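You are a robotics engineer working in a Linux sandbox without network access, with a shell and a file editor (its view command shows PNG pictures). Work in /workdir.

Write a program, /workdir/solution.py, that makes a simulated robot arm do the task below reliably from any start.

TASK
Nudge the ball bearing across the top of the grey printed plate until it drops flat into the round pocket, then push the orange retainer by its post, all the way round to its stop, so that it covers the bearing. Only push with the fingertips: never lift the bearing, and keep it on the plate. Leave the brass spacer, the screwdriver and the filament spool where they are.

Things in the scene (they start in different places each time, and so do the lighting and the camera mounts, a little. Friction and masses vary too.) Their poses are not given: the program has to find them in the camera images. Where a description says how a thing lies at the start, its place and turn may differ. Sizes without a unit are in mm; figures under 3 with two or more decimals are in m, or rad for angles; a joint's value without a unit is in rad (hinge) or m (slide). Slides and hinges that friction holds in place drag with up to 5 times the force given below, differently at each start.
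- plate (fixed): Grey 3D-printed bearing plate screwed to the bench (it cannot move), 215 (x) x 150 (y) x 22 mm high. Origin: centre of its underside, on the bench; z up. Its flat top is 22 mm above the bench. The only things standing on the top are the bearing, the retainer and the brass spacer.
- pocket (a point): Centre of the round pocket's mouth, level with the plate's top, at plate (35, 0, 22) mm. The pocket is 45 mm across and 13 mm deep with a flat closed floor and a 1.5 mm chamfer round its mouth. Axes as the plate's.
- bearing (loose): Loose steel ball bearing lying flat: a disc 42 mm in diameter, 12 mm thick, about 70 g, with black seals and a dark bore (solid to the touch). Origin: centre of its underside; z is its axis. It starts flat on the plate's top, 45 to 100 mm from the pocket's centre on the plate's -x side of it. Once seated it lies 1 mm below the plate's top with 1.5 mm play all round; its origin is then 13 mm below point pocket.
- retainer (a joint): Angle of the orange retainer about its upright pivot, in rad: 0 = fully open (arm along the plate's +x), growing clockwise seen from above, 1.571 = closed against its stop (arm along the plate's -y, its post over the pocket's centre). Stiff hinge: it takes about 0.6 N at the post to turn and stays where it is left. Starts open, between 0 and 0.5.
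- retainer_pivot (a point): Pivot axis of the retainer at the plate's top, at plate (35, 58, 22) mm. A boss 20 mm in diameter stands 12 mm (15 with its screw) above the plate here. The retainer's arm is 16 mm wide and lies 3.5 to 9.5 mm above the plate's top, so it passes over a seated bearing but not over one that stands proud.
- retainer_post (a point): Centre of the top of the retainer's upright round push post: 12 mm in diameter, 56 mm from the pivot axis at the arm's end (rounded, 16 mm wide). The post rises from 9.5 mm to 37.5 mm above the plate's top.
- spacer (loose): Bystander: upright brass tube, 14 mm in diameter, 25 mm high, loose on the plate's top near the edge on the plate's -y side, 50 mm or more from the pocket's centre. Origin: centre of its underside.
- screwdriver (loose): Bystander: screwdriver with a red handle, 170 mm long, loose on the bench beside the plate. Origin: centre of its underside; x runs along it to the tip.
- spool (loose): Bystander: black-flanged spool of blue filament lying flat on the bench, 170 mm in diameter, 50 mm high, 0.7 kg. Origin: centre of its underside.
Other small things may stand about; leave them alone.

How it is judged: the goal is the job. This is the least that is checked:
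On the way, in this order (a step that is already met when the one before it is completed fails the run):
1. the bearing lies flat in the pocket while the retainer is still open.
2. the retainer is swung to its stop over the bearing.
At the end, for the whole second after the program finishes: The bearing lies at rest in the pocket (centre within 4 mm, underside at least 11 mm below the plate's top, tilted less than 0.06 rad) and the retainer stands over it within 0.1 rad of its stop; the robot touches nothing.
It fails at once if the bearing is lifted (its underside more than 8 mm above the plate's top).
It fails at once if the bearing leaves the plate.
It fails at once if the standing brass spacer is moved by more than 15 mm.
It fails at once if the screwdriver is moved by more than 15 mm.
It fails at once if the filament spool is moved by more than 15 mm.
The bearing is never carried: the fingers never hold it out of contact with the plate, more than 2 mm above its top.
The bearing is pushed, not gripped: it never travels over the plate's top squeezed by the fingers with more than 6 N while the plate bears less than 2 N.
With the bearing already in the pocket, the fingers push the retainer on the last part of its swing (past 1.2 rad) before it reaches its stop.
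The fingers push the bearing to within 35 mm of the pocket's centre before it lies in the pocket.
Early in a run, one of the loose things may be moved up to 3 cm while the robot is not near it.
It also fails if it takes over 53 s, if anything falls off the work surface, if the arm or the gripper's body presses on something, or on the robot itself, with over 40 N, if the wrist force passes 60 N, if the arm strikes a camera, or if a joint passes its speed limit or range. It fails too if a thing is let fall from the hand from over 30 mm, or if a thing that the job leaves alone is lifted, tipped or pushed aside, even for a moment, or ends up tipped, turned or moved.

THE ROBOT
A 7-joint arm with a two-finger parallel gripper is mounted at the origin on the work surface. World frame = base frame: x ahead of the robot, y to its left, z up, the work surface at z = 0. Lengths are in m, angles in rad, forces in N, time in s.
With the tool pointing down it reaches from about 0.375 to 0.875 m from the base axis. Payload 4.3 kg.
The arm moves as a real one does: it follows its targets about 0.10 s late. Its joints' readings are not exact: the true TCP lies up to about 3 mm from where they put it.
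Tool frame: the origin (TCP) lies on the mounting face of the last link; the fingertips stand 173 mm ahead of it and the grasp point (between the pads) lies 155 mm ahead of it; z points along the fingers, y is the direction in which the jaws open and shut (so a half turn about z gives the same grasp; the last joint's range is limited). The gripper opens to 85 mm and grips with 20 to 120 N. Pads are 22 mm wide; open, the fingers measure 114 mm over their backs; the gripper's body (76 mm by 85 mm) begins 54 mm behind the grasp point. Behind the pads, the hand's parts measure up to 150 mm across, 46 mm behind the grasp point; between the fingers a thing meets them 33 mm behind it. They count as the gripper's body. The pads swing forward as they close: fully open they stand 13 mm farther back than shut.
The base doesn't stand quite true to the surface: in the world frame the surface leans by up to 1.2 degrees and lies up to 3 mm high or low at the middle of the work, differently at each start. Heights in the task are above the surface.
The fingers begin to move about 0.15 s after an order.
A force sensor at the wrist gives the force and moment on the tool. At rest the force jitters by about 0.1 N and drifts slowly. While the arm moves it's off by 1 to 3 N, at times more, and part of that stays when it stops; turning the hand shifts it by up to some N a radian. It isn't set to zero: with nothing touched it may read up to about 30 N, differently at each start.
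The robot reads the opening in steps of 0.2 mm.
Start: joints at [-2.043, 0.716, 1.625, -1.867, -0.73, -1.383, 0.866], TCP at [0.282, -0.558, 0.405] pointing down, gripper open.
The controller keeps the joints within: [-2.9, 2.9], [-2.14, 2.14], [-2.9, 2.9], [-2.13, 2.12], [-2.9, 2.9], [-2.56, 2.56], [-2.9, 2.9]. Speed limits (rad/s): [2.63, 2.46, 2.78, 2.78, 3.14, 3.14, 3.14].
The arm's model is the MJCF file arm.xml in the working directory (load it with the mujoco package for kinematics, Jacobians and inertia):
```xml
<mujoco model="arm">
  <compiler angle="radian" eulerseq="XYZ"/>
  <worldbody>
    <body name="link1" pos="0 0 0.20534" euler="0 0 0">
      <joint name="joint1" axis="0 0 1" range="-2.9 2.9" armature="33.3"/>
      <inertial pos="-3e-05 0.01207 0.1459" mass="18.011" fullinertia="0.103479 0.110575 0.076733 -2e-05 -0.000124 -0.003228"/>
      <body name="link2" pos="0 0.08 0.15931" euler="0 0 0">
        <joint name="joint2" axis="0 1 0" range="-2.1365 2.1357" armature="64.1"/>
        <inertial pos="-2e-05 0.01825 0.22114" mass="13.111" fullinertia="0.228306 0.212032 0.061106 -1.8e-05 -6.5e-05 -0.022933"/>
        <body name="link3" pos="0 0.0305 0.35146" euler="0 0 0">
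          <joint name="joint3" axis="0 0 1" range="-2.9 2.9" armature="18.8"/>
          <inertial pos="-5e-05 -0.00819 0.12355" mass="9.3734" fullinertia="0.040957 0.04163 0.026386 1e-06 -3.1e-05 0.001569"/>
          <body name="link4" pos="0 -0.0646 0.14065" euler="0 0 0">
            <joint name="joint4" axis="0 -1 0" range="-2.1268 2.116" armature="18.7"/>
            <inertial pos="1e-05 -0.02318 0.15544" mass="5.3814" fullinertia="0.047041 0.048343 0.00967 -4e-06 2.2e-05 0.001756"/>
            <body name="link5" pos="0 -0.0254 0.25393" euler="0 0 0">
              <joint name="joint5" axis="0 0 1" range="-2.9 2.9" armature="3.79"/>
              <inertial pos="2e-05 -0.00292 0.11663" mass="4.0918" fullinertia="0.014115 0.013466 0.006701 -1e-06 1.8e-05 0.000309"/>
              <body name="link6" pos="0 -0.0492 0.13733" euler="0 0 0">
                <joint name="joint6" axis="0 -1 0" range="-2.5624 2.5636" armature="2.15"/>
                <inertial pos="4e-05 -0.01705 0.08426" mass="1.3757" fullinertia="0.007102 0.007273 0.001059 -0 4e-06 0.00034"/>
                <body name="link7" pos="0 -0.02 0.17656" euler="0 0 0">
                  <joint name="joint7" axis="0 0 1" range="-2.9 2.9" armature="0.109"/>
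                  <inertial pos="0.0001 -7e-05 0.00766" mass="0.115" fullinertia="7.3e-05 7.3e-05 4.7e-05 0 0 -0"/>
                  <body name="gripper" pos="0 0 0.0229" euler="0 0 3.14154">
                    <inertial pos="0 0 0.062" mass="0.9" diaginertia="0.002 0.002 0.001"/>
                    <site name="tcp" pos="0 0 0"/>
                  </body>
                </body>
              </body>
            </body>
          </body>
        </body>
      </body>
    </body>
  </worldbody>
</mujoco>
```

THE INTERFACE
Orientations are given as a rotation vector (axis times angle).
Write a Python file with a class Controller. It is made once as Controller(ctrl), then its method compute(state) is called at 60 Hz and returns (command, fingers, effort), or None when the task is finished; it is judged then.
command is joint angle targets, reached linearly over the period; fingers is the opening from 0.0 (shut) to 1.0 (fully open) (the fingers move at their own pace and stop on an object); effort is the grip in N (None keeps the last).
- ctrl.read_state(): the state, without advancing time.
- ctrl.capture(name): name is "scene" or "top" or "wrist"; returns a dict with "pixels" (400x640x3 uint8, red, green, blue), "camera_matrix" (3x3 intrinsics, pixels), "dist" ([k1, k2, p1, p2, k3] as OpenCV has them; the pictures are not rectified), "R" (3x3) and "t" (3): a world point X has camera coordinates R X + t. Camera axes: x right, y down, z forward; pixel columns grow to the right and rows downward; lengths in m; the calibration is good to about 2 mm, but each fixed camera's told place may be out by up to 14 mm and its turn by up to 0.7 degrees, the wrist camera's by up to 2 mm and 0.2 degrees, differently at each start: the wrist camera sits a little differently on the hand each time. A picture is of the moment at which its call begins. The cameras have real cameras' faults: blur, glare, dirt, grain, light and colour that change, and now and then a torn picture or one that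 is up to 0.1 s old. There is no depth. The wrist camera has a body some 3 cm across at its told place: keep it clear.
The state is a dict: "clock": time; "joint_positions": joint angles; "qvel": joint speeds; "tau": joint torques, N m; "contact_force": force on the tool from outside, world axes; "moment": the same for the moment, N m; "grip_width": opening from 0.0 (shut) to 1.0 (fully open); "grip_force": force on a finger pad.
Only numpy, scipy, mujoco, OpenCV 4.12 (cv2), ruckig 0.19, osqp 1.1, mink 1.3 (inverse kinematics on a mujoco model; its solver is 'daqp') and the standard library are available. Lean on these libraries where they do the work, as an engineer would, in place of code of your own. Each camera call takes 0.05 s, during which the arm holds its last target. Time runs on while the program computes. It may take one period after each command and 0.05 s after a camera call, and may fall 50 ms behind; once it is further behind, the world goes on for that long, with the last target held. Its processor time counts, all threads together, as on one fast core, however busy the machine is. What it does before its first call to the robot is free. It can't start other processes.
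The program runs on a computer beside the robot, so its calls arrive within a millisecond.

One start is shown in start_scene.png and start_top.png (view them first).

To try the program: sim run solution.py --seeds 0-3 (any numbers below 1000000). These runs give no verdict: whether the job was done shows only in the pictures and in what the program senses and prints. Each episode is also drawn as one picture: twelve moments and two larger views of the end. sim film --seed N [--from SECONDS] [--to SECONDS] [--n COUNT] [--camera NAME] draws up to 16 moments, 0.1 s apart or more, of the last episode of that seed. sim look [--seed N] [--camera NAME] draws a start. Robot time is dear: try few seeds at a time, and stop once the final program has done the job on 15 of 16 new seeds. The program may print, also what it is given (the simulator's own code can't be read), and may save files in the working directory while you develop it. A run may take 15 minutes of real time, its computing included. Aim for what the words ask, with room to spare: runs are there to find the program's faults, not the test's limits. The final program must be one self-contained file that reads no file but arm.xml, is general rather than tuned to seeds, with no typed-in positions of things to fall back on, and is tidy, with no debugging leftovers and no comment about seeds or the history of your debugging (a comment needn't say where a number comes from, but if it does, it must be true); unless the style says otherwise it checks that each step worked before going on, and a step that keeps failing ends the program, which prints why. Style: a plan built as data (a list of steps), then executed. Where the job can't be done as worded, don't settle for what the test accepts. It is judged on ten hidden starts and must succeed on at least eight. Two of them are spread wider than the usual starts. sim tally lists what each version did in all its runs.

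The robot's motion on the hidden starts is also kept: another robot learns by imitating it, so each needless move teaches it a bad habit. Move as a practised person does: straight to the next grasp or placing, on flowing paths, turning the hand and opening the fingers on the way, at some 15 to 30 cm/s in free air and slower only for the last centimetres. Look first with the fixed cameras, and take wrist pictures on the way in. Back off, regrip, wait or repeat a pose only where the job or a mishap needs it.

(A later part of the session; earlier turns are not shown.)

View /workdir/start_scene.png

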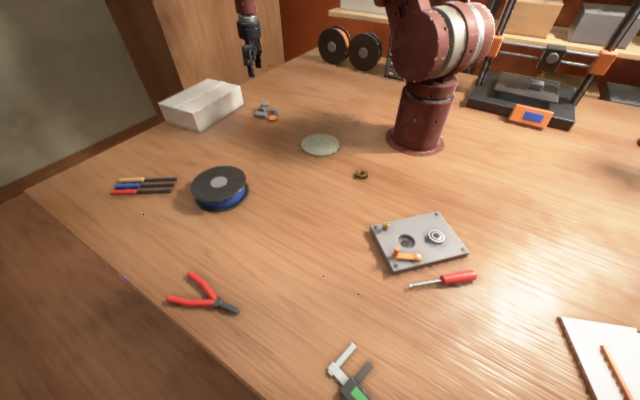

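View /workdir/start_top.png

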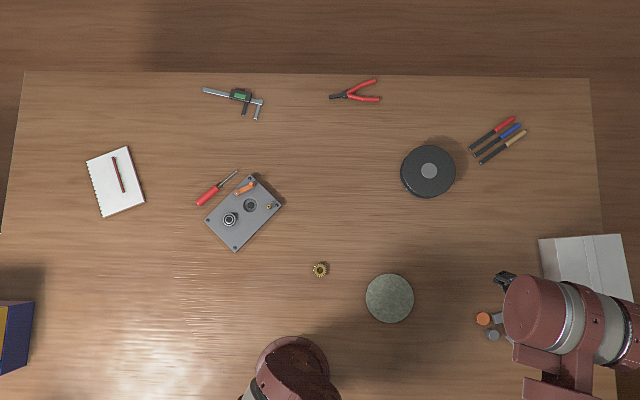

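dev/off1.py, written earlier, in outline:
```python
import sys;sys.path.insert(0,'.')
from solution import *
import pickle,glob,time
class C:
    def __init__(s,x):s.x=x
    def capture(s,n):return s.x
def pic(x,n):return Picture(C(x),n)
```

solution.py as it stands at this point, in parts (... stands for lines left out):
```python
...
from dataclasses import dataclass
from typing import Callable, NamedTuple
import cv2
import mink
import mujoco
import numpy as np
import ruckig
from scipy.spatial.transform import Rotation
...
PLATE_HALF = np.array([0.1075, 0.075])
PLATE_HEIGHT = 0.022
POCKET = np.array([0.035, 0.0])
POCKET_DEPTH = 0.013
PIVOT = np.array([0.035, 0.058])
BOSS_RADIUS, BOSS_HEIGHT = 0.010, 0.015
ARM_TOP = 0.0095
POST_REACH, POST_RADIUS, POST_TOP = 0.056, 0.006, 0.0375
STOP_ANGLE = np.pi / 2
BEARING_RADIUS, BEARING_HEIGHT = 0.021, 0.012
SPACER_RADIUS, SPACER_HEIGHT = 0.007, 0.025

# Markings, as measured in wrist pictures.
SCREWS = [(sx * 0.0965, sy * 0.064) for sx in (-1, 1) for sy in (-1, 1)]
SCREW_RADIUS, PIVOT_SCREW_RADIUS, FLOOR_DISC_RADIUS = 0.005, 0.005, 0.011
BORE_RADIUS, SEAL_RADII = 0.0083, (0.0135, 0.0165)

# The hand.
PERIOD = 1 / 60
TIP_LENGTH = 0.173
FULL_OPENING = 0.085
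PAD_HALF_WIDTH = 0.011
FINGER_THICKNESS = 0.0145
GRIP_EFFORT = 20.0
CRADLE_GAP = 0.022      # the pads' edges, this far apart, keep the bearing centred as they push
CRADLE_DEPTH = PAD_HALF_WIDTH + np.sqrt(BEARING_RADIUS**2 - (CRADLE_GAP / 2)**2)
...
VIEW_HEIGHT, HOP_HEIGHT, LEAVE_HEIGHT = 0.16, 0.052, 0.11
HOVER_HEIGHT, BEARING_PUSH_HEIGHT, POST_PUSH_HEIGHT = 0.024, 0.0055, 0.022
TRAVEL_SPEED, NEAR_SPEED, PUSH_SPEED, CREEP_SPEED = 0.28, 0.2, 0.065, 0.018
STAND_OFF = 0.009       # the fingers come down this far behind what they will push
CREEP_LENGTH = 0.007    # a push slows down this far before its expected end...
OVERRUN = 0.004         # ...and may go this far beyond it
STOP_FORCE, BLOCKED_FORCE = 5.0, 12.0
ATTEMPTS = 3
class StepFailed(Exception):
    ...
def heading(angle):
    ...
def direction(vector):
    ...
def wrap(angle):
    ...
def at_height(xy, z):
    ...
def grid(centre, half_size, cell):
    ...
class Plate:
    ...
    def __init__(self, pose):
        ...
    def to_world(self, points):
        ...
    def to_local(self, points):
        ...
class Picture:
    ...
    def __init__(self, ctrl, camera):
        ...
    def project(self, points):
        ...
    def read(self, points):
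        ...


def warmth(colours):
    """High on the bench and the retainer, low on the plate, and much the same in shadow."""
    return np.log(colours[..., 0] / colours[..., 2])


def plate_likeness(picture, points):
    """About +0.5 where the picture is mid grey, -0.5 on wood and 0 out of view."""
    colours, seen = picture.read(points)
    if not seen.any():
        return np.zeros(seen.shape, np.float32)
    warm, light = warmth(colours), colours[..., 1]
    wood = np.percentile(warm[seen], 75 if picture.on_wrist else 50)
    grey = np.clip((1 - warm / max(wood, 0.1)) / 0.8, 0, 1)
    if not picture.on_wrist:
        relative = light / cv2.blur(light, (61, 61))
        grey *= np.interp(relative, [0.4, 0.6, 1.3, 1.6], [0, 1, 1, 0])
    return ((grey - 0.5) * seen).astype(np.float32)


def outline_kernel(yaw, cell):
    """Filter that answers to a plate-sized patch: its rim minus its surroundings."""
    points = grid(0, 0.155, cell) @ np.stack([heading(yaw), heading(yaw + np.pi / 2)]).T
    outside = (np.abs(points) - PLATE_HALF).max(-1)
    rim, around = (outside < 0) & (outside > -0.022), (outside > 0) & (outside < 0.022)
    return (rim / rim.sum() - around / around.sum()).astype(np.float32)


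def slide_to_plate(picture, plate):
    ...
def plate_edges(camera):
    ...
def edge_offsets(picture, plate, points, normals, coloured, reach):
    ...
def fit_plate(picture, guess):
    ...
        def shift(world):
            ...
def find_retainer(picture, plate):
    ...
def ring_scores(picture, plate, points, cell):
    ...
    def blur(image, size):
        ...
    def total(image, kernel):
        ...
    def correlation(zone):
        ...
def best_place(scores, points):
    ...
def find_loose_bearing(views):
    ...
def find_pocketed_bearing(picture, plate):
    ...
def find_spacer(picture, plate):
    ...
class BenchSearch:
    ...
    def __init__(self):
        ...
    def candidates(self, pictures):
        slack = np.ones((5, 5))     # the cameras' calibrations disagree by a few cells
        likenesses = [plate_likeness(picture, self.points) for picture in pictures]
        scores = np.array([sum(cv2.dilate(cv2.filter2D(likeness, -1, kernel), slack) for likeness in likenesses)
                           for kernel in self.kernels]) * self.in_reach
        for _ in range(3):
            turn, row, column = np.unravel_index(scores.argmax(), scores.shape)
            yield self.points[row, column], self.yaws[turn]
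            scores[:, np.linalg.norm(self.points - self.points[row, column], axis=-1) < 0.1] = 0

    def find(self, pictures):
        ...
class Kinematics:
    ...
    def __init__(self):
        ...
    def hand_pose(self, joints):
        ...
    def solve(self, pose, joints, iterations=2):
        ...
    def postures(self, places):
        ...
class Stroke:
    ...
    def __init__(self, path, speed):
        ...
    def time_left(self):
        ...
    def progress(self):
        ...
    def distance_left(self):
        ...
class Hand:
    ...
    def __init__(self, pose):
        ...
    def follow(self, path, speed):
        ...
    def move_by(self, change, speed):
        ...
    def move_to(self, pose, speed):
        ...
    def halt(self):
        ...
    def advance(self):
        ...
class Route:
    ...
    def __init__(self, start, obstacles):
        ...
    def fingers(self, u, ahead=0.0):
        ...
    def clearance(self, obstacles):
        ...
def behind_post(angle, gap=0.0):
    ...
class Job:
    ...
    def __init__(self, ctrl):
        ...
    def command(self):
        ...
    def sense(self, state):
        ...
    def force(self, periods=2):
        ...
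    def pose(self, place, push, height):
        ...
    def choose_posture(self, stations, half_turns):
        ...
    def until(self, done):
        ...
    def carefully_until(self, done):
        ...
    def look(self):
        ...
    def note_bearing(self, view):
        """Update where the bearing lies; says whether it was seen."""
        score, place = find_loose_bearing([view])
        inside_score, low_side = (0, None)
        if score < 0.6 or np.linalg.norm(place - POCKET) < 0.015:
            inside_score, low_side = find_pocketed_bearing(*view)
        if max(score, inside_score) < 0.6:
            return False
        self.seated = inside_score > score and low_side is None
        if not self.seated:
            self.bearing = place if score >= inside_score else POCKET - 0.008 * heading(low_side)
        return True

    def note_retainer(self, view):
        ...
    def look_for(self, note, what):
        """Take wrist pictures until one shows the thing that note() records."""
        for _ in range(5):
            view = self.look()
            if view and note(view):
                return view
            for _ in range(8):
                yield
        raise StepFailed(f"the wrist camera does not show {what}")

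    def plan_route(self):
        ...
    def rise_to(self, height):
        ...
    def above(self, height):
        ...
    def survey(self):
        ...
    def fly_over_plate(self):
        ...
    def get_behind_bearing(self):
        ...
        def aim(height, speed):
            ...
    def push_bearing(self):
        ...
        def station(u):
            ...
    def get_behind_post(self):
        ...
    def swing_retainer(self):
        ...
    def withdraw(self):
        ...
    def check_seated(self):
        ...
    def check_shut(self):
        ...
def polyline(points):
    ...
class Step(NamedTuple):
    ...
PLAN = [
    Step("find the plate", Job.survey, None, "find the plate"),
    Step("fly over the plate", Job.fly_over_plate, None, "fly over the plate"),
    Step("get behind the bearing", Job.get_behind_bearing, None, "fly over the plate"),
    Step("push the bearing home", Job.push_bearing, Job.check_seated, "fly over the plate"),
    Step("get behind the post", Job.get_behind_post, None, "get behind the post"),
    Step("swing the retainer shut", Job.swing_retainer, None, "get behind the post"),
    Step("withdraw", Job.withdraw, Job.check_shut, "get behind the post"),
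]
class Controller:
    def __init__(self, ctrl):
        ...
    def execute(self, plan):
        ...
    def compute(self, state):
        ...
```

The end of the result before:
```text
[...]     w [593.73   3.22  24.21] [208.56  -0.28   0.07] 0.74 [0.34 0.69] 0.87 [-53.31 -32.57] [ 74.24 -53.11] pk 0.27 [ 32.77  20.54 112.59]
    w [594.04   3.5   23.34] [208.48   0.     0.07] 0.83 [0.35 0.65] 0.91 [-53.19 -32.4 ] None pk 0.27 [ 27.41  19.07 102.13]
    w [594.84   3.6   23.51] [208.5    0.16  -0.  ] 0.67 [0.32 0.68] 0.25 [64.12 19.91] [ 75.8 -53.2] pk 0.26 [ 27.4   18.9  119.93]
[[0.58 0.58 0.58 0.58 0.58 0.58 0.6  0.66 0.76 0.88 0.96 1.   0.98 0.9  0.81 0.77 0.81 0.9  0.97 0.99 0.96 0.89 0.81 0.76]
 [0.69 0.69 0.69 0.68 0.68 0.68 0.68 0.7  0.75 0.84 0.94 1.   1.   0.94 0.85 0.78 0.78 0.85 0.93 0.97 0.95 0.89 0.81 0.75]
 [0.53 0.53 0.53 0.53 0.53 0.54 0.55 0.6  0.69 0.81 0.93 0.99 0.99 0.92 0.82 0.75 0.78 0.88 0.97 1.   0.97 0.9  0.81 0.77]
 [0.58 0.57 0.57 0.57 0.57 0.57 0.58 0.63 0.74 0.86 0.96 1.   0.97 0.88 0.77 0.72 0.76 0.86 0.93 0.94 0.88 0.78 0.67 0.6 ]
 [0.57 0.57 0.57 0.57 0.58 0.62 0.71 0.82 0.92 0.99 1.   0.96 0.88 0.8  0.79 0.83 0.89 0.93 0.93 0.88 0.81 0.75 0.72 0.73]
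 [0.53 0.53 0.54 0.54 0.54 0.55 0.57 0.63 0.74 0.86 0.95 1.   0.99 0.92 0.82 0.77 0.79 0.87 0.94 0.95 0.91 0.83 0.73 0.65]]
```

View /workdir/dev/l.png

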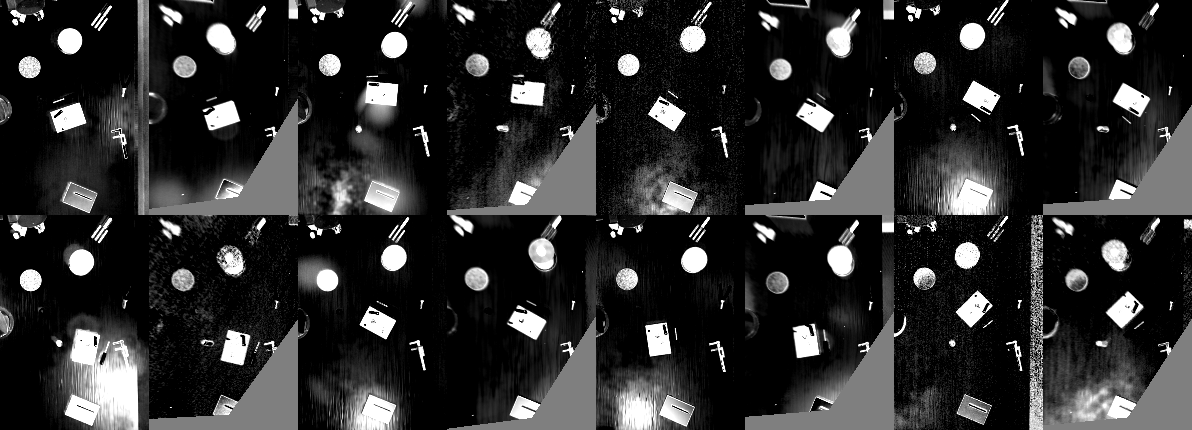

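```bash
cd /workdir; python3 - <<'E'
s=open('solution.py').read()
a=s.index('def plate_likeness');b=s.index('def outline_kernel')
s=s[:a]+'''def plate_likeness(picture, points):
    """About +0.5 where the picture is grey, -0.5 on wood and 0 out of view."""
    colours, seen = picture.read(points)
    if not seen.any():
        return np.zeros(seen.shape, np.float32)
    warm = warmth(colours)
    wood = max(np.percentile(warm[seen], 75 if picture.on_wrist else 50), 0.1)
    return ((np.clip(1 - warm / wood, -0.1, 1.3) - 0.5) * seen).astype(np.float32)


'''+s[b:]
s=s.replace("for _ in range(3):\n            turn","for _ in range(5):\n            turn")
s=s.replace("score < 0.6 or","score < BEARING_MATCH or").replace("inside_score) < 0.6","inside_score) < BEARING_MATCH")
s=s.replace("(0.0135, 0.0165)\n","(0.0135, 0.0165)\nBEARING_MATCH = 0.55    # least ring score that counts as the bearing\n")
open('solution.py','w').write(s)
E
python3 dev/off1.py | cut -c1-150 | head -32
cat > dev/tail.py <<'E'

import pickle, time as _t
_Base=Controller
class _Rec:
    def __init__(s,c): s.c=c; s.shots=[]
    def read_state(s): return s.c.read_state()
    def capture(s,n):
        st=s.c.read_state(); x=s.c.capture(n); s.shots.append((n,st,x)); return x
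np.set_printoptions(precision=2,suppress=True,linewidth=200)
_look=Job.look
def look(s):
    v=_look(s); t=s.ctrl.shots[-1][1]['clock']
    if v: print('  look %.2f'%t,v[1].pose[:3]*1e3,np.degrees(v[1].pose[3:]),'tip',s.plate.to_local(s.kinematics.hand_pose(s.ctrl.shots[-1][1]['joint_positions'])[:3])*1e3)
    else: print('  look %.2f rejected'%t)
    s.views.append((len(s.ctrl.shots)-1,v and v[1].pose))
    return v
Job.look=look
class Controller(_Base):
    def __init__(s,c):
        s.rec=_Rec(c); super().__init__(s.rec); s.log=[]; s.job.views=[]; s.last=None
    def compute(s,st):
        r=super().compute(st); j=s.job
        k=(None if j.bearing is None else tuple(np.round(j.bearing*1e3,1).tolist()),j.retainer and round(float(j.retainer),2),bool(j.seated),bool(j.stop_felt),round(float(j.swivel),2),round(j.yaw_offset/np.pi))
        if k!=s.last: print('%.2f'%st['clock'],k); s.last=k
        s.log.append((st,j.hand.pose.copy(),j.joints.copy()))
        if r is None:
            pickle.dump(dict(log=s.log,shots=s.rec.shots,views=j.views,plate=j.plate and j.plate.pose,spacer=j.spacer),open('/workdir/dev/r_%d.pkl'%(_t.time()*1000),'wb'))
        return r
E
cat solution.py dev/tail.py > dev/rec.py; sim run dev/rec.py --seeds 0-1 | cut -c1-200
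```

```text
dev/p0_1799216366758.pkl t 0.307
   [507.21  72.04  22.  ] [161.32  -0.    -0.  ] 0.97 [0.37 0.58] 0.77 [-48.    -6.88]
   [528.66  54.62  21.99] [161.76   0.    -0.  ] 0.96 [0.49 0.41] 0.71 [-48.38  -7.2 ]
   both 0.74 [-48.2  -7.2]
dev/p0_1799216366903.pkl t 0.241
   [615.97 -96.81  22.  ] [185.36   0.    -0.  ] 0.99 [0.   0.57] 0.69 [-18.31   7.2 ]
   [ 591.25 -103.81   22.01] [185.79  -0.     0.  ] 0.82 [0.08 0.3 ] 0.59 [-19.46   8.4 ]
   both 0.55 [-19.05   7.78]
dev/p0_1799216369377.pkl t 0.282
   [526.04  44.77  22.01] [212.94   0.    -0.  ] 0.94 [0.14 0.67] 0.63 [-49.01  -7.64]
   [512.79  51.87  21.99] [213.26   0.     0.  ] 0.85 [0.16 0.48] 0.53 [-48.52  -6.22]
   both 0.53 [-48.55  -6.96]
dev/p0_1799216369407.pkl t 0.284
   [641.92 -67.6   22.  ] [29.66 -0.    0.  ] 0.95 [0.   0.63] 0.74 [-64.77  34.08]
   [643.52 -54.81  22.  ] [29.83 -0.   -0.  ] 0.94 [0.03 0.44] 0.48 [-60.96  33.6 ]
   both 0.44 [-63.86  33.6 ]
dev/p0_1799216379665.pkl t 0.299
   [633.16 179.74  22.  ] [282.03   0.    -0.  ] 0.8 [0.32 0.43] 0.81 [-57.85  -3.6 ]
   [630.68 177.04  22.01] [283.38   0.    -0.  ] 0.79 [0.19 0.46] 0.78 [-58.8   -3.68]
   both 0.75 [-58.56  -3.6 ]
dev/p0_1799216380269.pkl t 0.261
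   [587.78   2.63  22.  ] [208.57  -0.     0.  ] 0.96 [0.36 0.67] 0.72 [-53.17 -32.73]
   [585.24  -1.05  22.01] [209.39  -0.    -0.  ] 0.75 [0.3  0.48] 0.63 [-54.1 -33.6]
   both 0.62 [-53.45 -33.2 ]
dev/p0_1799216382403.pkl t 0.291
   [464.68 120.55  22.  ] [261.43   0.    -0.  ] 0.98 [0.11 0.67] 0.78 [-19.2   25.83]
   [453.26 129.33  22.01] [261.52   0.    -0.  ] 0.8 [0.01 0.47] 0.45 [-19.2   26.91]
   both 0.62 [-19.2   26.09]
dev/p0_1799216382772.pkl t 0.257
   [590.79 -94.21  22.  ] [315.24   0.    -0.  ] 0.98 [0.32 0.68] 0.74 [-37.2   -0.69]
   [599.47 -91.63  22.01] [315.96   0.    -0.  ] 0.98 [0.21 0.41] 0.59 [-38.4    0.05]
   both 0.58 [-37.62  -0.29]
seed 0: ran (19.42 s)
  peaks (forces smoothed over 0.04 s; joint_speed as a share of its limit): {'wrist_N': 15.28, 'joint_speed': 0.62}
  printed:
    0.00 (None, None, False, False, 0.0, 0)
    0.02 ((-19.2, 7.8), 0.0, False, False, -0.9, -2)
      look 3.57 [605.67 -95.4   25.53] [185.43  -0.02   0.02] tip [  5.66  25.47 160.46]
    3.57 ((-18.0, 7.5), -0.02, False, False, -0.9, -2)
      look 4.15 [605.27 -95.17  25.76] [185.5    0.05   0.2 ] tip [-20.34   8.69 121.46]
    4.15 ((-18.0, 8.0), -0.02, False, False, -0.9, -2)
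      look 4.57 [605.41 -95.13  25.32] [185.43   0.01  -0.06] tip [-45.06  11.91  52.13]
    4.57 ((-18.2, 8.0), -0.02, False, False, -0.9, -2)
      look 6.87 rejected
      look 7.05 [605.94 -95.52  25.61] [185.37   0.06  -0.08] tip [10.69  3.72  5.72]
    7.05 ((-18.2, 8.0), 0.08, True, False, -0.9, -1)
    11.02 ((-18.2, 8.0), 0.08, True, True, -0.9, -1)
      look 12.17 [606.41 -95.58  26.9 ] [185.3    0.17  -0.03] tip [ 58.75   2.69 111.73]
    Step 'withdraw' failed: the retainer stands at 1.46 rad, short of its stop.
    12.17 ((-18.2, 8.0), 1.46, True, True, -0.9, -1)
    13.53 ((-18.2, 8.0), 1.46, True, False, -0.9, -1)
    13.97 ((-18.2, 8.0), 1.46, True, True, -0.9, -1)
      look 15.12 [606.64 -95.43  26.61] [185.3    0.12  -0.01] tip [ 60.02   3.45 110.6 ]
    Step 'withdraw' failed: the retainer stands at 1.46 rad, short of its stop.
    16.48 ((-18.2, 8.0), 1.46, True, False, -0.9, -1)
    16.92 ((-18.2, 8.0), 1.46, True, True, -0.9, -1)
      look 18.07 [606.39 -95.55  26.82] [185.31   0.18  -0.02] tip [ 59.46   3.36 111.4 ]
    Step 'withdraw' failed: the retainer stands at 1.47 rad, short of its stop.
    Giving up after 3 attempts.
    18.07 ((-18.2, 8.0), 1.47, True, True, -0.9, -1)
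seed 1: ran (13.28 s, 0.1 s of it while the program computed)
  peaks (forces smoothed over 0.04 s; joint_speed as a share of its limit): {'wrist_N': 15.56, 'joint_speed': 0.55}
  printed:
    0.00 (None, None, False, False, 0.0, 0)
    0.02 ((-48.2, -7.2), 0.37, False, False, 0.0, 0)
      look 2.98 [514.63  51.34  25.11] [160.96  -0.13   0.1 ] tip [-29.43   1.94 159.67]
    2.98 ((-46.8, -7.2), 0.36, False, False, 0.0, 0)
      look 3.57 [514.94  52.18  23.56] [160.98  -0.43   0.03] tip [-44.32 -16.68 122.72]
    3.57 ((-47.9, -6.8), 0.36, False, False, 0.0, 0)
      look 4.00 [515.19  52.46  23.37] [160.88  -0.33  -0.01] tip [-74.28 -10.78  51.  ]
    4.00 ((-48.0, -7.2), 0.36, False, False, 0.0, 0)
      look 6.75 [515.87  50.73  24.32] [160.63  -0.13  -0.1 ] tip [10.14 -1.81  5.59]
    6.75 ((-48.0, -7.2), 0.39, True, False, -0.9, 0)
    10.78 ((-48.0, -7.2), 0.39, True, True, -0.9, 0)
      look 11.93 [513.08  57.36  22.64] [160.84  -0.56   0.03] tip [ 59.01   3.22 111.25]
    Done: the bearing is in the pocket and the retainer is shut.
    11.93 ((-48.0, -7.2), 1.59, True, True, -0.9, 0)
seed 0 drawn, picture: /workdir/pics/film_16_0.png
seed 1 drawn, picture: /workdir/pics/film_16_1.png
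2 run
```

View /workdir/pics/film_16_0.png

```bash
cd /workdir; cat > dev/show.py <<'E'
import sys;sys.path.insert(0,'dev')
from off1 import *
n=int(sys.argv[1]);rows=[]
for f in sorted(glob.glob('dev/r_*.pkl'))[-n:]:
    d=pickle.load(open(f,'rb'));ims=[]
    for i,pose in d['views'][:6]:
        p=pic(d['shots'][i][2],'wrist');im=p.shot['pixels'][...,::-1].copy()
        pl=Plate(d['plate'] if pose is None else pose)
        for u in p.project(pl.to_world(plate_edges(pl.to_local(p.position))[0])):cv2.circle(im,tuple(np.round(u).astype(int).tolist()),1,(0,0,255) if pose is None else (0,255,0),-1)
        ims.append(im)
    ims+=[ims[0]*0]*(6-len(ims));rows+=[np.hstack(ims[:3]),np.hstack(ims[3:])]
cv2.imwrite('dev/s.png',np.vstack(rows))
E
python3 dev/show.py 2
```

View /workdir/dev/s.png

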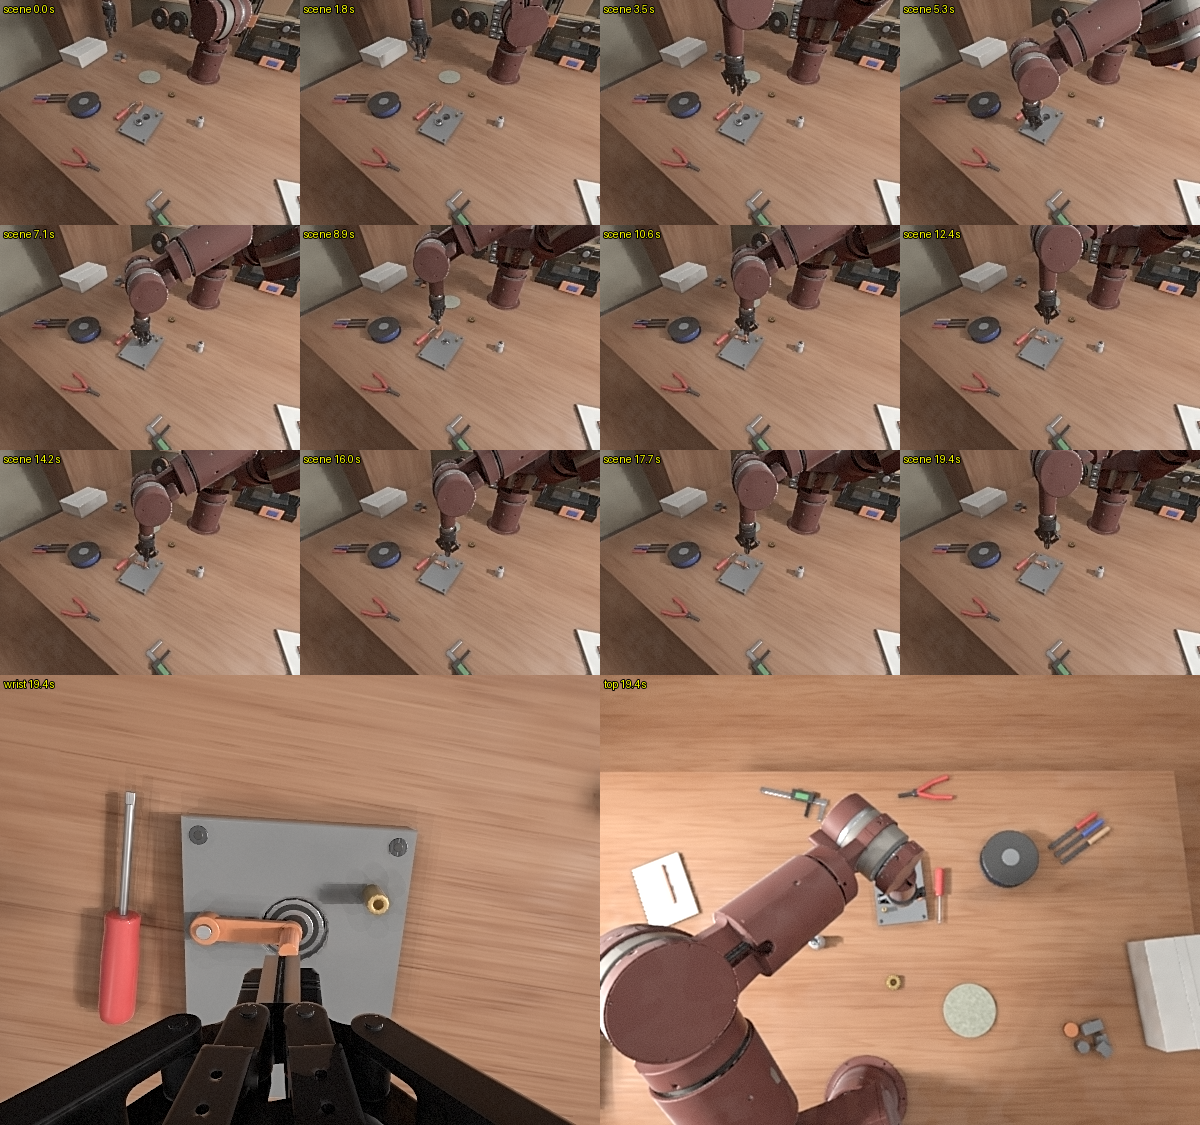

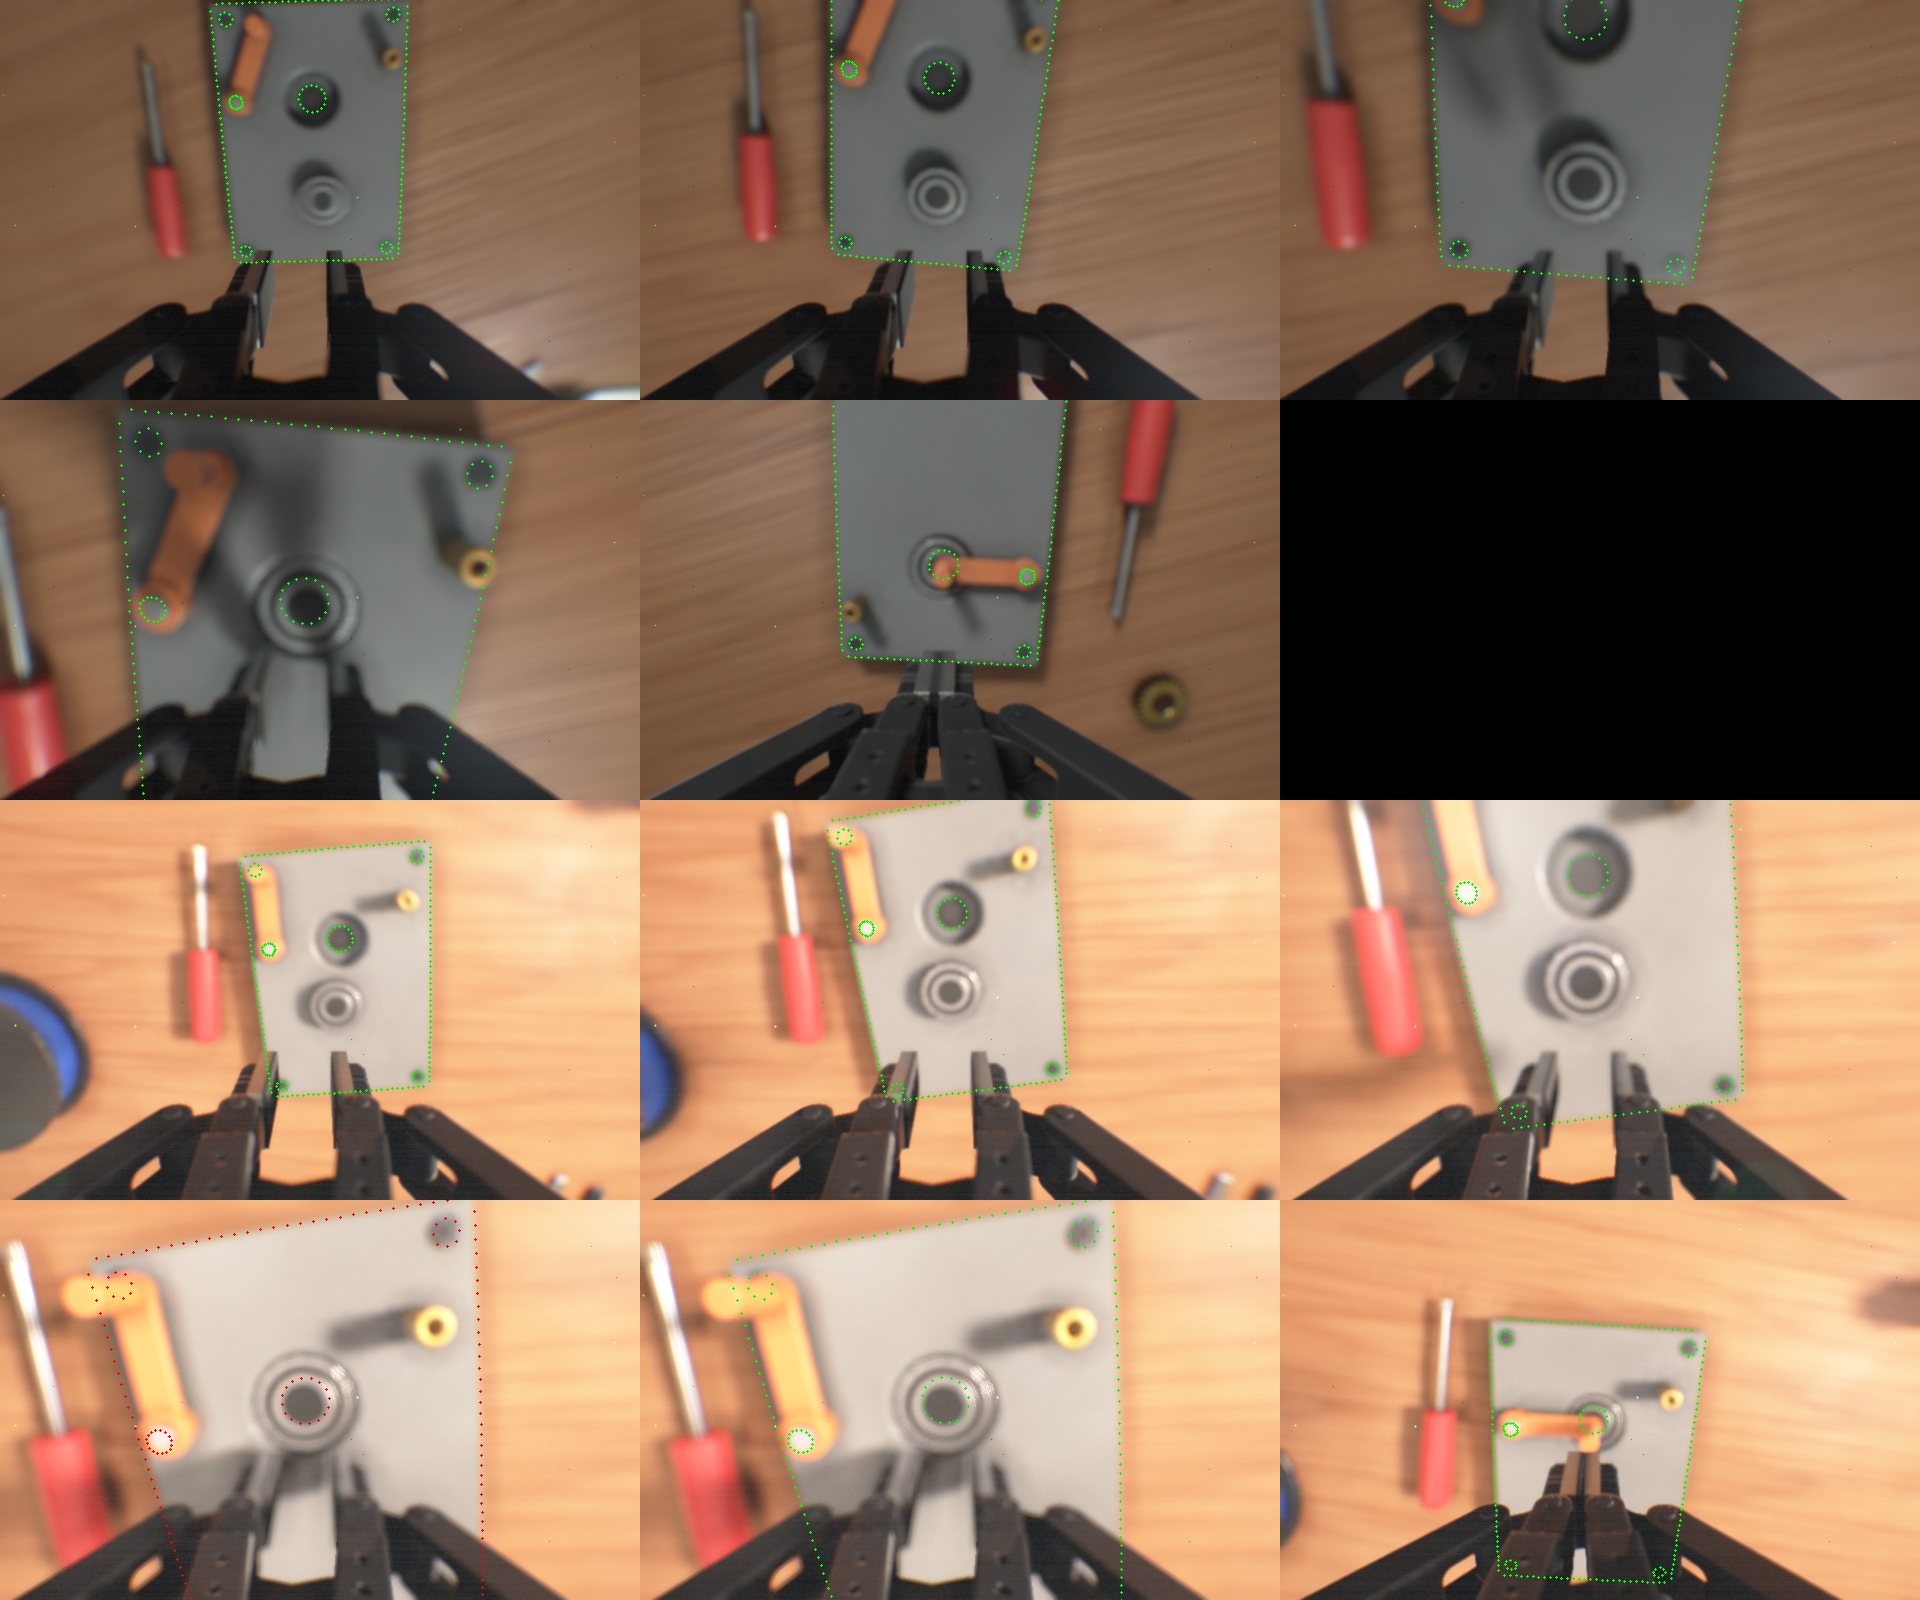

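```bash
cd /workdir; cat > dev/plot.py <<'E'
import sys;sys.path.insert(0,'dev')
from off1 import *
K=Kinematics();n=int(sys.argv[1]);rows=[]
for f in sorted(glob.glob('dev/r_*.pkl'))[-n:]:
    d=pickle.load(open(f,'rb'));pl=Plate(d['plate']);L=d['log']
    t=np.array([s['clock'] for s,_,_ in L]);H=np.array([K.hand_pose(s['joint_positions']) for s,_,_ in L]);C=np.array([p for _,p,_ in L]);Q=np.array([q for _,_,q in L])
    I=np.array([K.hand_pose(q) for q in Q]);print('ik err',np.abs(I-C)[:,:3].max()*1e3,np.abs(wrap(I-C))[:,3:].max(0),'room',(K.ranges[:,1]-abs(Q).max(0)))
    P=pl.to_local(H[:,:3]);F=np.array([s['contact_force'] for s,_,_ in L]);F=(F-F[200])@pl.axes
    v=np.linalg.norm(np.diff(P,axis=0),axis=1)/np.diff(t);print('min z',P[:,2].min()*1e3,'vmax',v.max())
    im=np.full((420,1700,3),255,'u1')
    def line(x,y,c):cv2.polylines(im,[np.c_[x,y].astype(np.int32)],False,c,1,cv2.LINE_AA)
    X=t*90+10
    for s in range(14):line([s*90+10]*2,[0,420],(220,)*3)
    for y in(100,200,320):line([0,1250],[y,y],(200,)*3)
    line(X[1:],200-v*600,(0,0,0));line(X,200-P[:,2]*1000,(0,150,0));line(X[1:],200-abs(np.diff(np.unwrap(H[:,3]))/np.diff(t))*50,(200,0,200))
    for k,c in enumerate([(0,0,255),(0,150,0),(255,0,0)]):line(X,320-F[:,k]*6,c)
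    def xy(p,c):line(1450+p[:,0]*1700,210-p[:,1]*1700,c)
    a=np.linspace(0,6.3,30);xy(PLATE_HALF*np.array([[1,1],[1,-1],[-1,-1],[-1,1],[1,1]]),(0,0,0));xy(POCKET+.0225*heading(a),(0,0,0));xy(PIVOT+.056*heading(-a/4),(0,150,255))
    xy(P[P[:,2]<.17],(255,0,0))
    for p in P[P[:,2]<.04]:xy(p[:2]+.0005*heading(a),(0,0,255))
    rows.append(im)
cv2.imwrite('dev/pl.png',np.vstack(rows))
E
python3 dev/plot.py 2
```

View /workdir/dev/pl.png

```bash
cd /workdir; sim film --seed 1 --from 5.2 --to 6.8 --n 12 --camera wrist
```

```text
ik err 1.9212920560063296e-06 [0. 0.] room [ 0.84  1.04  1.26 -0.01  1.76  1.16  0.12]
min z 3.1865277402722483 vmax 0.2914106071727911
ik err 3.3451911796156253e-06 [0. 0.] room [0.84 0.83 1.26 0.19 1.86 1.16 0.31]
min z 2.0068486190921586 vmax 0.2225404646183991
```

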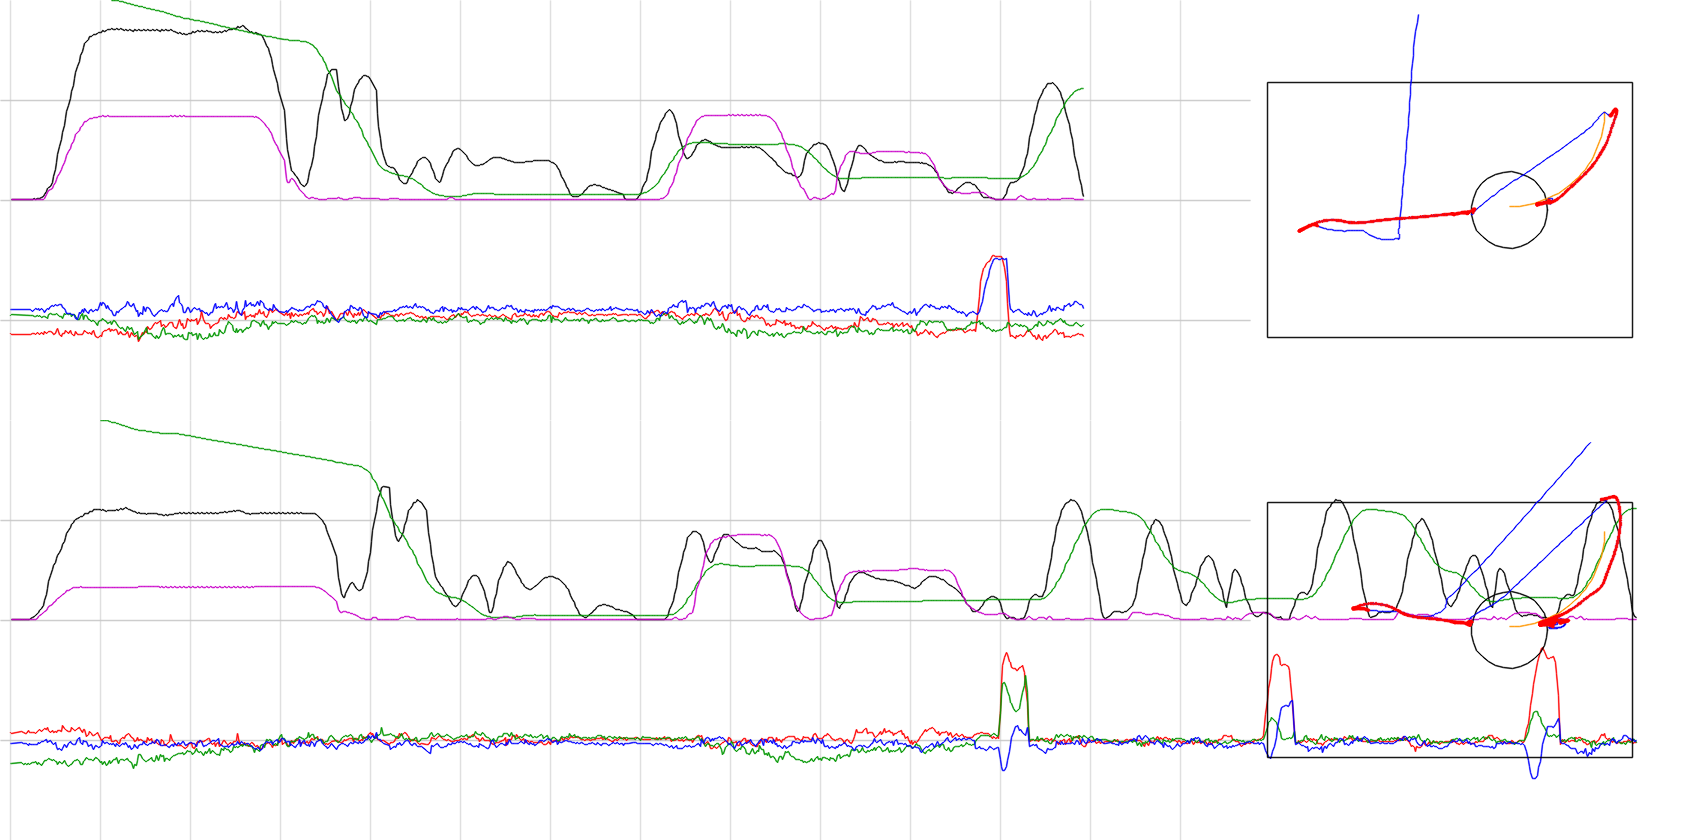

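```text
picture: /workdir/pics/part_0_1.png
```

View /workdir/pics/part_0_1.png

```bash
cd /workdir; cat > dev/trk.py <<'E'
import sys;sys.path.insert(0,'dev')
from off1 import *
K=Kinematics()
f=sorted(glob.glob('dev/r_*.pkl'))[-int(sys.argv[1])];d=pickle.load(open(f,'rb'));pl=Plate(d['plate'])
for s,c,q in d['log'][::3]:
    if float(sys.argv[2])<s['clock']<float(sys.argv[3]):print('%.2f'%s['clock'],pl.to_local(c[:3])*1e3,pl.to_local(K.hand_pose(s['joint_positions'])[:3])*1e3,(q-s['joint_positions'])*1e3,s['qvel']*1e2)
E
python3 dev/trk.py 1 4.3 7
```

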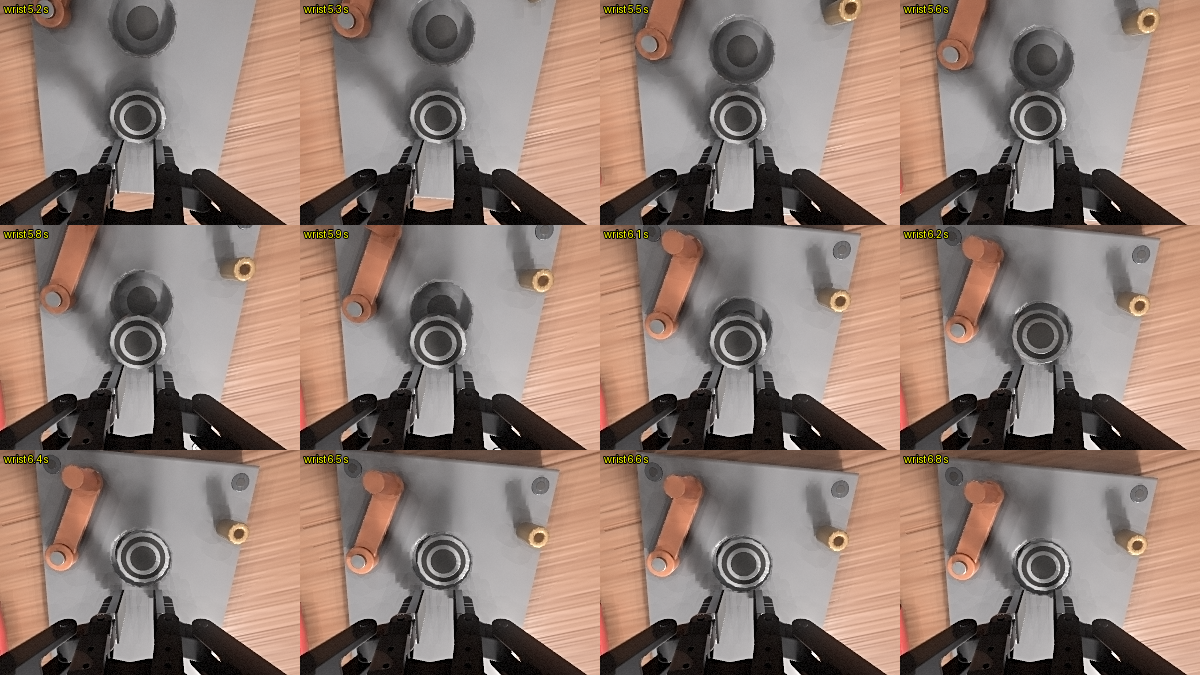

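```text
4.35 [-37.08  12.44  69.71] [-27.75  10.27  86.82] [-7.94 32.56 -1.28 16.55 27.76 14.41  0.04] [-5.53 23.66 -0.05 10.19 19.48 11.55 -0.05]
4.40 [-40.56  12.57  60.39] [-31.47  10.79  79.9 ] [-7.71 37.02 -1.27 18.75 28.36 13.71 -1.35] [-6.24 27.22 -0.07 13.18 25.28 12.88  0.07]
4.45 [-43.92  12.69  51.41] [-35.75  10.97  71.96] [-7.22 38.92 -1.28 19.66 26.51 12.62 -2.39] [-6.3  30.96  0.09 15.68 26.66 12.16 -0.1 ]
4.50 [-47.    12.8   43.18] [-39.76  11.06  63.13] [-6.61 37.71 -1.29 19.27 23.86 11.57 -2.9 ] [-5.85 33.9   0.17 17.08 24.5  10.66 -1.95]
4.55 [-49.64  12.89  36.11] [-43.24  11.24  53.83] [-5.88 33.49 -1.3  17.67 20.85 10.3  -2.07] [-5.44 34.41  0.05 17.25 21.82  9.8  -1.68]
4.65 [-51.75  12.97  30.54] [-48.25  11.77  36.69] [-2.83 12.36 -1.36  7.95  9.24  4.9  -0.71] [-3.43 24.41 -0.08 11.78 12.01  5.6  -0.94]
4.70 [-53.32  13.03  26.54] [-49.14  12.13  31.32] [-2.71  9.93 -1.34  7.78  9.55  4.87  0.23] [-2.18 15.54  0.02  7.39  6.66  3.16 -0.09]
4.75 [-54.21  13.06  24.11] [-49.94  12.44  27.77] [-2.35  7.9  -1.32  7.11  9.13  4.49  0.27] [-2.05 10.77  0.08  5.87  7.08  3.76  0.11]
4.80 [-54.64  13.07  22.43] [-51.38  12.58  25.32] [-1.71  6.25 -1.17  5.4   7.2   3.6  -0.05] [-1.86  7.6  -0.61  5.61  8.53  3.96  0.05]
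4.85 [-54.79  13.08  20.64] [-53.12  12.62  23.76] [-1.02  5.86 -0.81  2.93  5.46  3.31 -0.97] [-1.44  4.98 -0.63  4.85  7.41  3.46 -0.18]
4.90 [-54.8   13.08  18.2 ] [-54.55  12.67  22.84] [-0.53  7.37 -0.38  0.58  5.63  4.26 -2.59] [-0.77  3.4  -0.81  3.22  5.01  2.8   0.05]
4.95 [-54.79  13.08  15.16] [-55.46  12.81  22.05] [-0.33 10.2  -0.   -0.88  7.39  5.75 -4.04] [-0.32  3.41 -0.63  1.    4.28  3.6  -3.77]
5.00 [-54.78  13.08  11.92] [-55.99  12.95  20.79] [-0.35 12.94  0.26 -1.36  9.14  6.74 -4.38] [-0.01  4.81 -0.42 -0.03  5.91  5.31 -3.24]
5.05 [-54.77  13.09   8.83] [-56.55  12.94  18.7 ] [-0.46 14.38  0.38 -1.66  9.63  6.78 -4.61] [-0.01  7.46 -0.1   0.11  8.37  6.52 -4.19]
5.10 [-54.77  13.09   6.32] [-56.97  12.8   15.71] [-0.56 13.66  0.39 -1.87  8.46  5.88 -4.15] [-0.07 10.29 -0.06 -0.07  9.33  6.46 -4.  ]
5.15 [-54.74  13.09   4.78] [-57.03  12.63  12.11] [-0.6  10.53  0.38 -2.05  5.94  4.28 -3.24] [-0.11 11.38 -0.01  0.22  8.53  5.69 -3.68]
5.20 [-54.43  13.04   4.17] [-56.67  12.54   8.46] [-0.33  5.56  0.36 -3.14  3.16  2.79 -2.57] [-0.15 10.58 -0.07  0.03  6.22  3.97 -2.72]
5.25 [-53.39  12.89   4.07] [-56.05  12.58   5.42] [ 0.65 -0.    0.35 -6.63  1.44  2.59 -3.29] [-0.06  7.87  0.1  -0.1   3.22  2.35 -2.1 ]
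5.30 [-51.32  12.58   4.07] [-55.58  12.72   3.55] [  2.6   -4.97   0.35 -13.6    1.4    4.18  -5.67] [-0.05  3.51 -0.15  0.03  1.07  2.08 -3.3 ]
5.35 [-48.49  12.16   4.08] [-55.3   13.07   3.  ] [  5.25  -8.41   0.37 -22.25   2.37   6.47  -8.53] [-0.06 -0.45 -0.12 -4.32  0.78  3.64 -5.82]
5.40 [-45.31  11.68   4.09] [-53.9   13.88   2.58] [  8.19 -11.     0.36 -28.73   3.29   8.07 -10.62] [ -0.07  -2.54   0.06 -12.57   1.82   5.89  -8.39]
5.45 [-42.09  11.21   4.1 ] [-50.89  14.94   2.19] [ 10.75 -12.29   0.37 -30.81   3.62   8.54 -11.63] [  1.88  -5.27  -0.08 -21.45   3.     7.91 -10.21]
5.50 [-38.88  10.73   4.1 ] [-46.62  15.5    2.01] [ 12.08 -12.15   0.37 -29.06   3.54   8.42 -12.01] [  4.52  -7.71   0.04 -27.12   3.26   8.37 -10.92]
5.55 [-35.66  10.25   4.11] [-41.87  15.29   2.16] [ 12.12 -10.93   0.37 -25.5    3.37   8.32 -12.15] [  6.74  -9.26   0.08 -28.55   3.32   7.97 -11.05]
5.60 [-32.45   9.77   4.12] [-37.46  14.42   2.65] [ 11.25  -9.21   0.37 -22.12   3.33   8.41 -12.17] [  8.01  -9.82   0.08 -26.39   2.93   7.79 -11.23]
5.65 [-29.23   9.29   4.13] [-33.89  13.15   3.35] [  9.91  -7.52   0.37 -20.14   3.39   8.51 -12.16] [  8.61  -9.09   0.38 -23.14   3.19   7.89 -11.37]
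5.70 [-26.02   8.82   4.14] [-31.15  11.76   4.07] [  8.49  -6.23   0.37 -19.78   3.47   8.51 -12.13] [  8.12  -8.12   0.05 -20.11   2.94   8.11 -11.46]
5.75 [-22.8    8.34   4.15] [-28.87  10.44   4.64] [  7.25  -5.47   0.37 -20.51   3.5    8.42 -12.12] [  7.7   -7.08   0.1  -18.51   3.62   8.   -11.33]
5.80 [-19.59   7.86   4.16] [-26.58   9.31   4.95] [  6.31  -5.23   0.37 -21.57   3.48   8.32 -12.1 ] [  7.04  -5.88   0.05 -18.45   3.4    7.96 -11.23]
5.85 [-16.37   7.38   4.17] [-23.94   8.43   4.99] [  5.71  -5.39   0.37 -22.37   3.46   8.28 -12.08] [  6.03  -5.53   0.07 -19.19   3.27   8.01 -11.03]
5.90 [-13.16   6.91   4.17] [-20.86   7.79   4.84] [  5.38  -5.75   0.37 -22.63   3.49   8.26 -12.07] [  5.81  -5.39   0.05 -20.24   3.32   7.73 -11.26]
5.95 [-9.94  6.43  4.18] [-17.43   7.33   4.58] [  5.28  -6.15   0.37 -22.4    3.54   8.24 -12.06] [  5.33  -5.14   0.08 -20.86   3.39   7.83 -11.27]
6.00 [-6.74  5.95  4.19] [-13.85   6.96   4.32] [  5.29  -6.47   0.36 -21.87   3.6    8.21 -12.03] [  4.9   -5.53   0.18 -21.14   3.26   7.55 -11.19]
6.05 [-3.75  5.51  4.2 ] [-10.3    6.61   4.15] [  5.18  -6.45   0.37 -20.64   3.52   7.91 -11.62] [  5.01  -5.62  -0.12 -20.67   3.45   7.88 -11.08]
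6.10 [-1.41  5.16  4.21] [-6.89  6.23  4.07] [  4.57  -5.72   0.37 -17.63   3.1    6.89 -10.18] [  4.83  -5.95   0.02 -19.97   3.46   7.53 -10.67]
6.15 [0.08 4.94 4.21] [-3.75  5.81  4.1 ] [  3.39  -4.19   0.36 -12.62   2.29   5.09  -7.74] [  4.48  -5.34  -0.03 -18.15   2.99   6.75  -9.08]
6.20 [1.2  4.77 4.21] [-1.07  5.38  4.22] [ 2.21 -2.59  0.37 -7.87  1.55  3.52 -5.69] [  3.63  -4.72  -0.08 -14.53   2.34   4.79  -6.8 ]
6.25 [2.14 4.63 4.22] [0.87 5.   4.38] [ 1.4  -1.41  0.37 -4.81  1.12  2.67 -4.42] [ 2.52 -3.36 -0.05 -9.6   1.48  3.07 -5.02]
6.30 [3.03 4.5  4.22] [1.98 4.73 4.54] [ 1.07 -0.86  0.37 -3.91  1.03  2.42 -3.73] [ 1.72 -2.03  0.04 -5.51  1.14  2.09 -3.89]
6.35 [3.92 4.37 4.22] [2.46 4.59 4.64] [ 1.11 -0.9   0.37 -4.65  1.09  2.41 -3.46] [ 1.11 -1.23 -0.05 -2.92  0.97  2.12 -3.48]
6.40 [4.81 4.23 4.22] [2.69 4.56 4.63] [ 1.33 -1.3   0.37 -6.02  1.13  2.39 -3.35] [ 0.96 -0.53  0.03 -2.78  0.94  2.07 -3.24]
6.45 [5.7  4.1  4.23] [3.09 4.57 4.52] [ 1.59 -1.81  0.37 -7.14  1.11  2.31 -3.31] [ 0.97 -0.51  0.19 -3.75  1.11  2.4  -3.22]
6.50 [6.6  3.97 4.23] [3.85 4.56 4.35] [ 1.77 -2.26  0.37 -7.61  1.06  2.24 -3.31] [ 1.21 -1.04  0.05 -5.12  0.87  2.44 -3.14]
6.55 [7.49 3.84 4.23] [4.95 4.51 4.18] [ 1.86 -2.51  0.37 -7.4   1.04  2.24 -3.3 ] [ 1.2  -1.38  0.09 -6.36  0.89  1.96 -3.01]
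6.60 [8.38 3.7  4.23] [6.21 4.41 4.06] [ 1.87 -2.57  0.36 -6.81  1.04  2.26 -3.31] [ 1.25 -1.63  0.11 -6.69  0.77  2.17 -3.08]
6.65 [9.27 3.57 4.24] [7.45 4.28 4.03] [ 1.82 -2.46  0.36 -6.18  1.07  2.27 -3.31] [ 1.47 -1.76 -0.1  -6.5   1.04  2.27 -3.1 ]
6.70 [10.16  3.44  4.24] [8.52 4.12 4.08] [ 1.74 -2.25  0.37 -5.73  1.08  2.27 -3.32] [ 1.45 -1.88  0.06 -6.19  1.05  2.11 -3.2 ]
6.75 [10.95  3.32  4.24] [9.42 3.93 4.18] [ 1.58 -1.93  0.37 -5.26  1.02  2.14 -3.15] [ 1.7  -1.72  0.09 -5.61  1.14  2.19 -3.12]
6.80 [11.3   3.27  4.24] [10.19  3.74  4.3 ] [ 1.09 -1.25  0.37 -3.69  0.72  1.51 -2.24] [ 1.47 -1.91 -0.   -5.01  0.94  2.19 -2.91]
6.85 [11.33  3.26  4.24] [10.88  3.55  4.4 ] [ 0.44 -0.38  0.37 -1.45  0.29  0.63 -1.05] [ 1.14 -1.59 -0.02 -4.28  0.74  1.54 -1.87]
6.95 [11.33  3.26  4.24] [11.64  3.3   4.53] [-0.27  0.53  0.37  0.88 -0.06 -0.02 -0.14] [ 0.16 -0.15  0.17 -0.33  0.02  0.08 -0.23]
```

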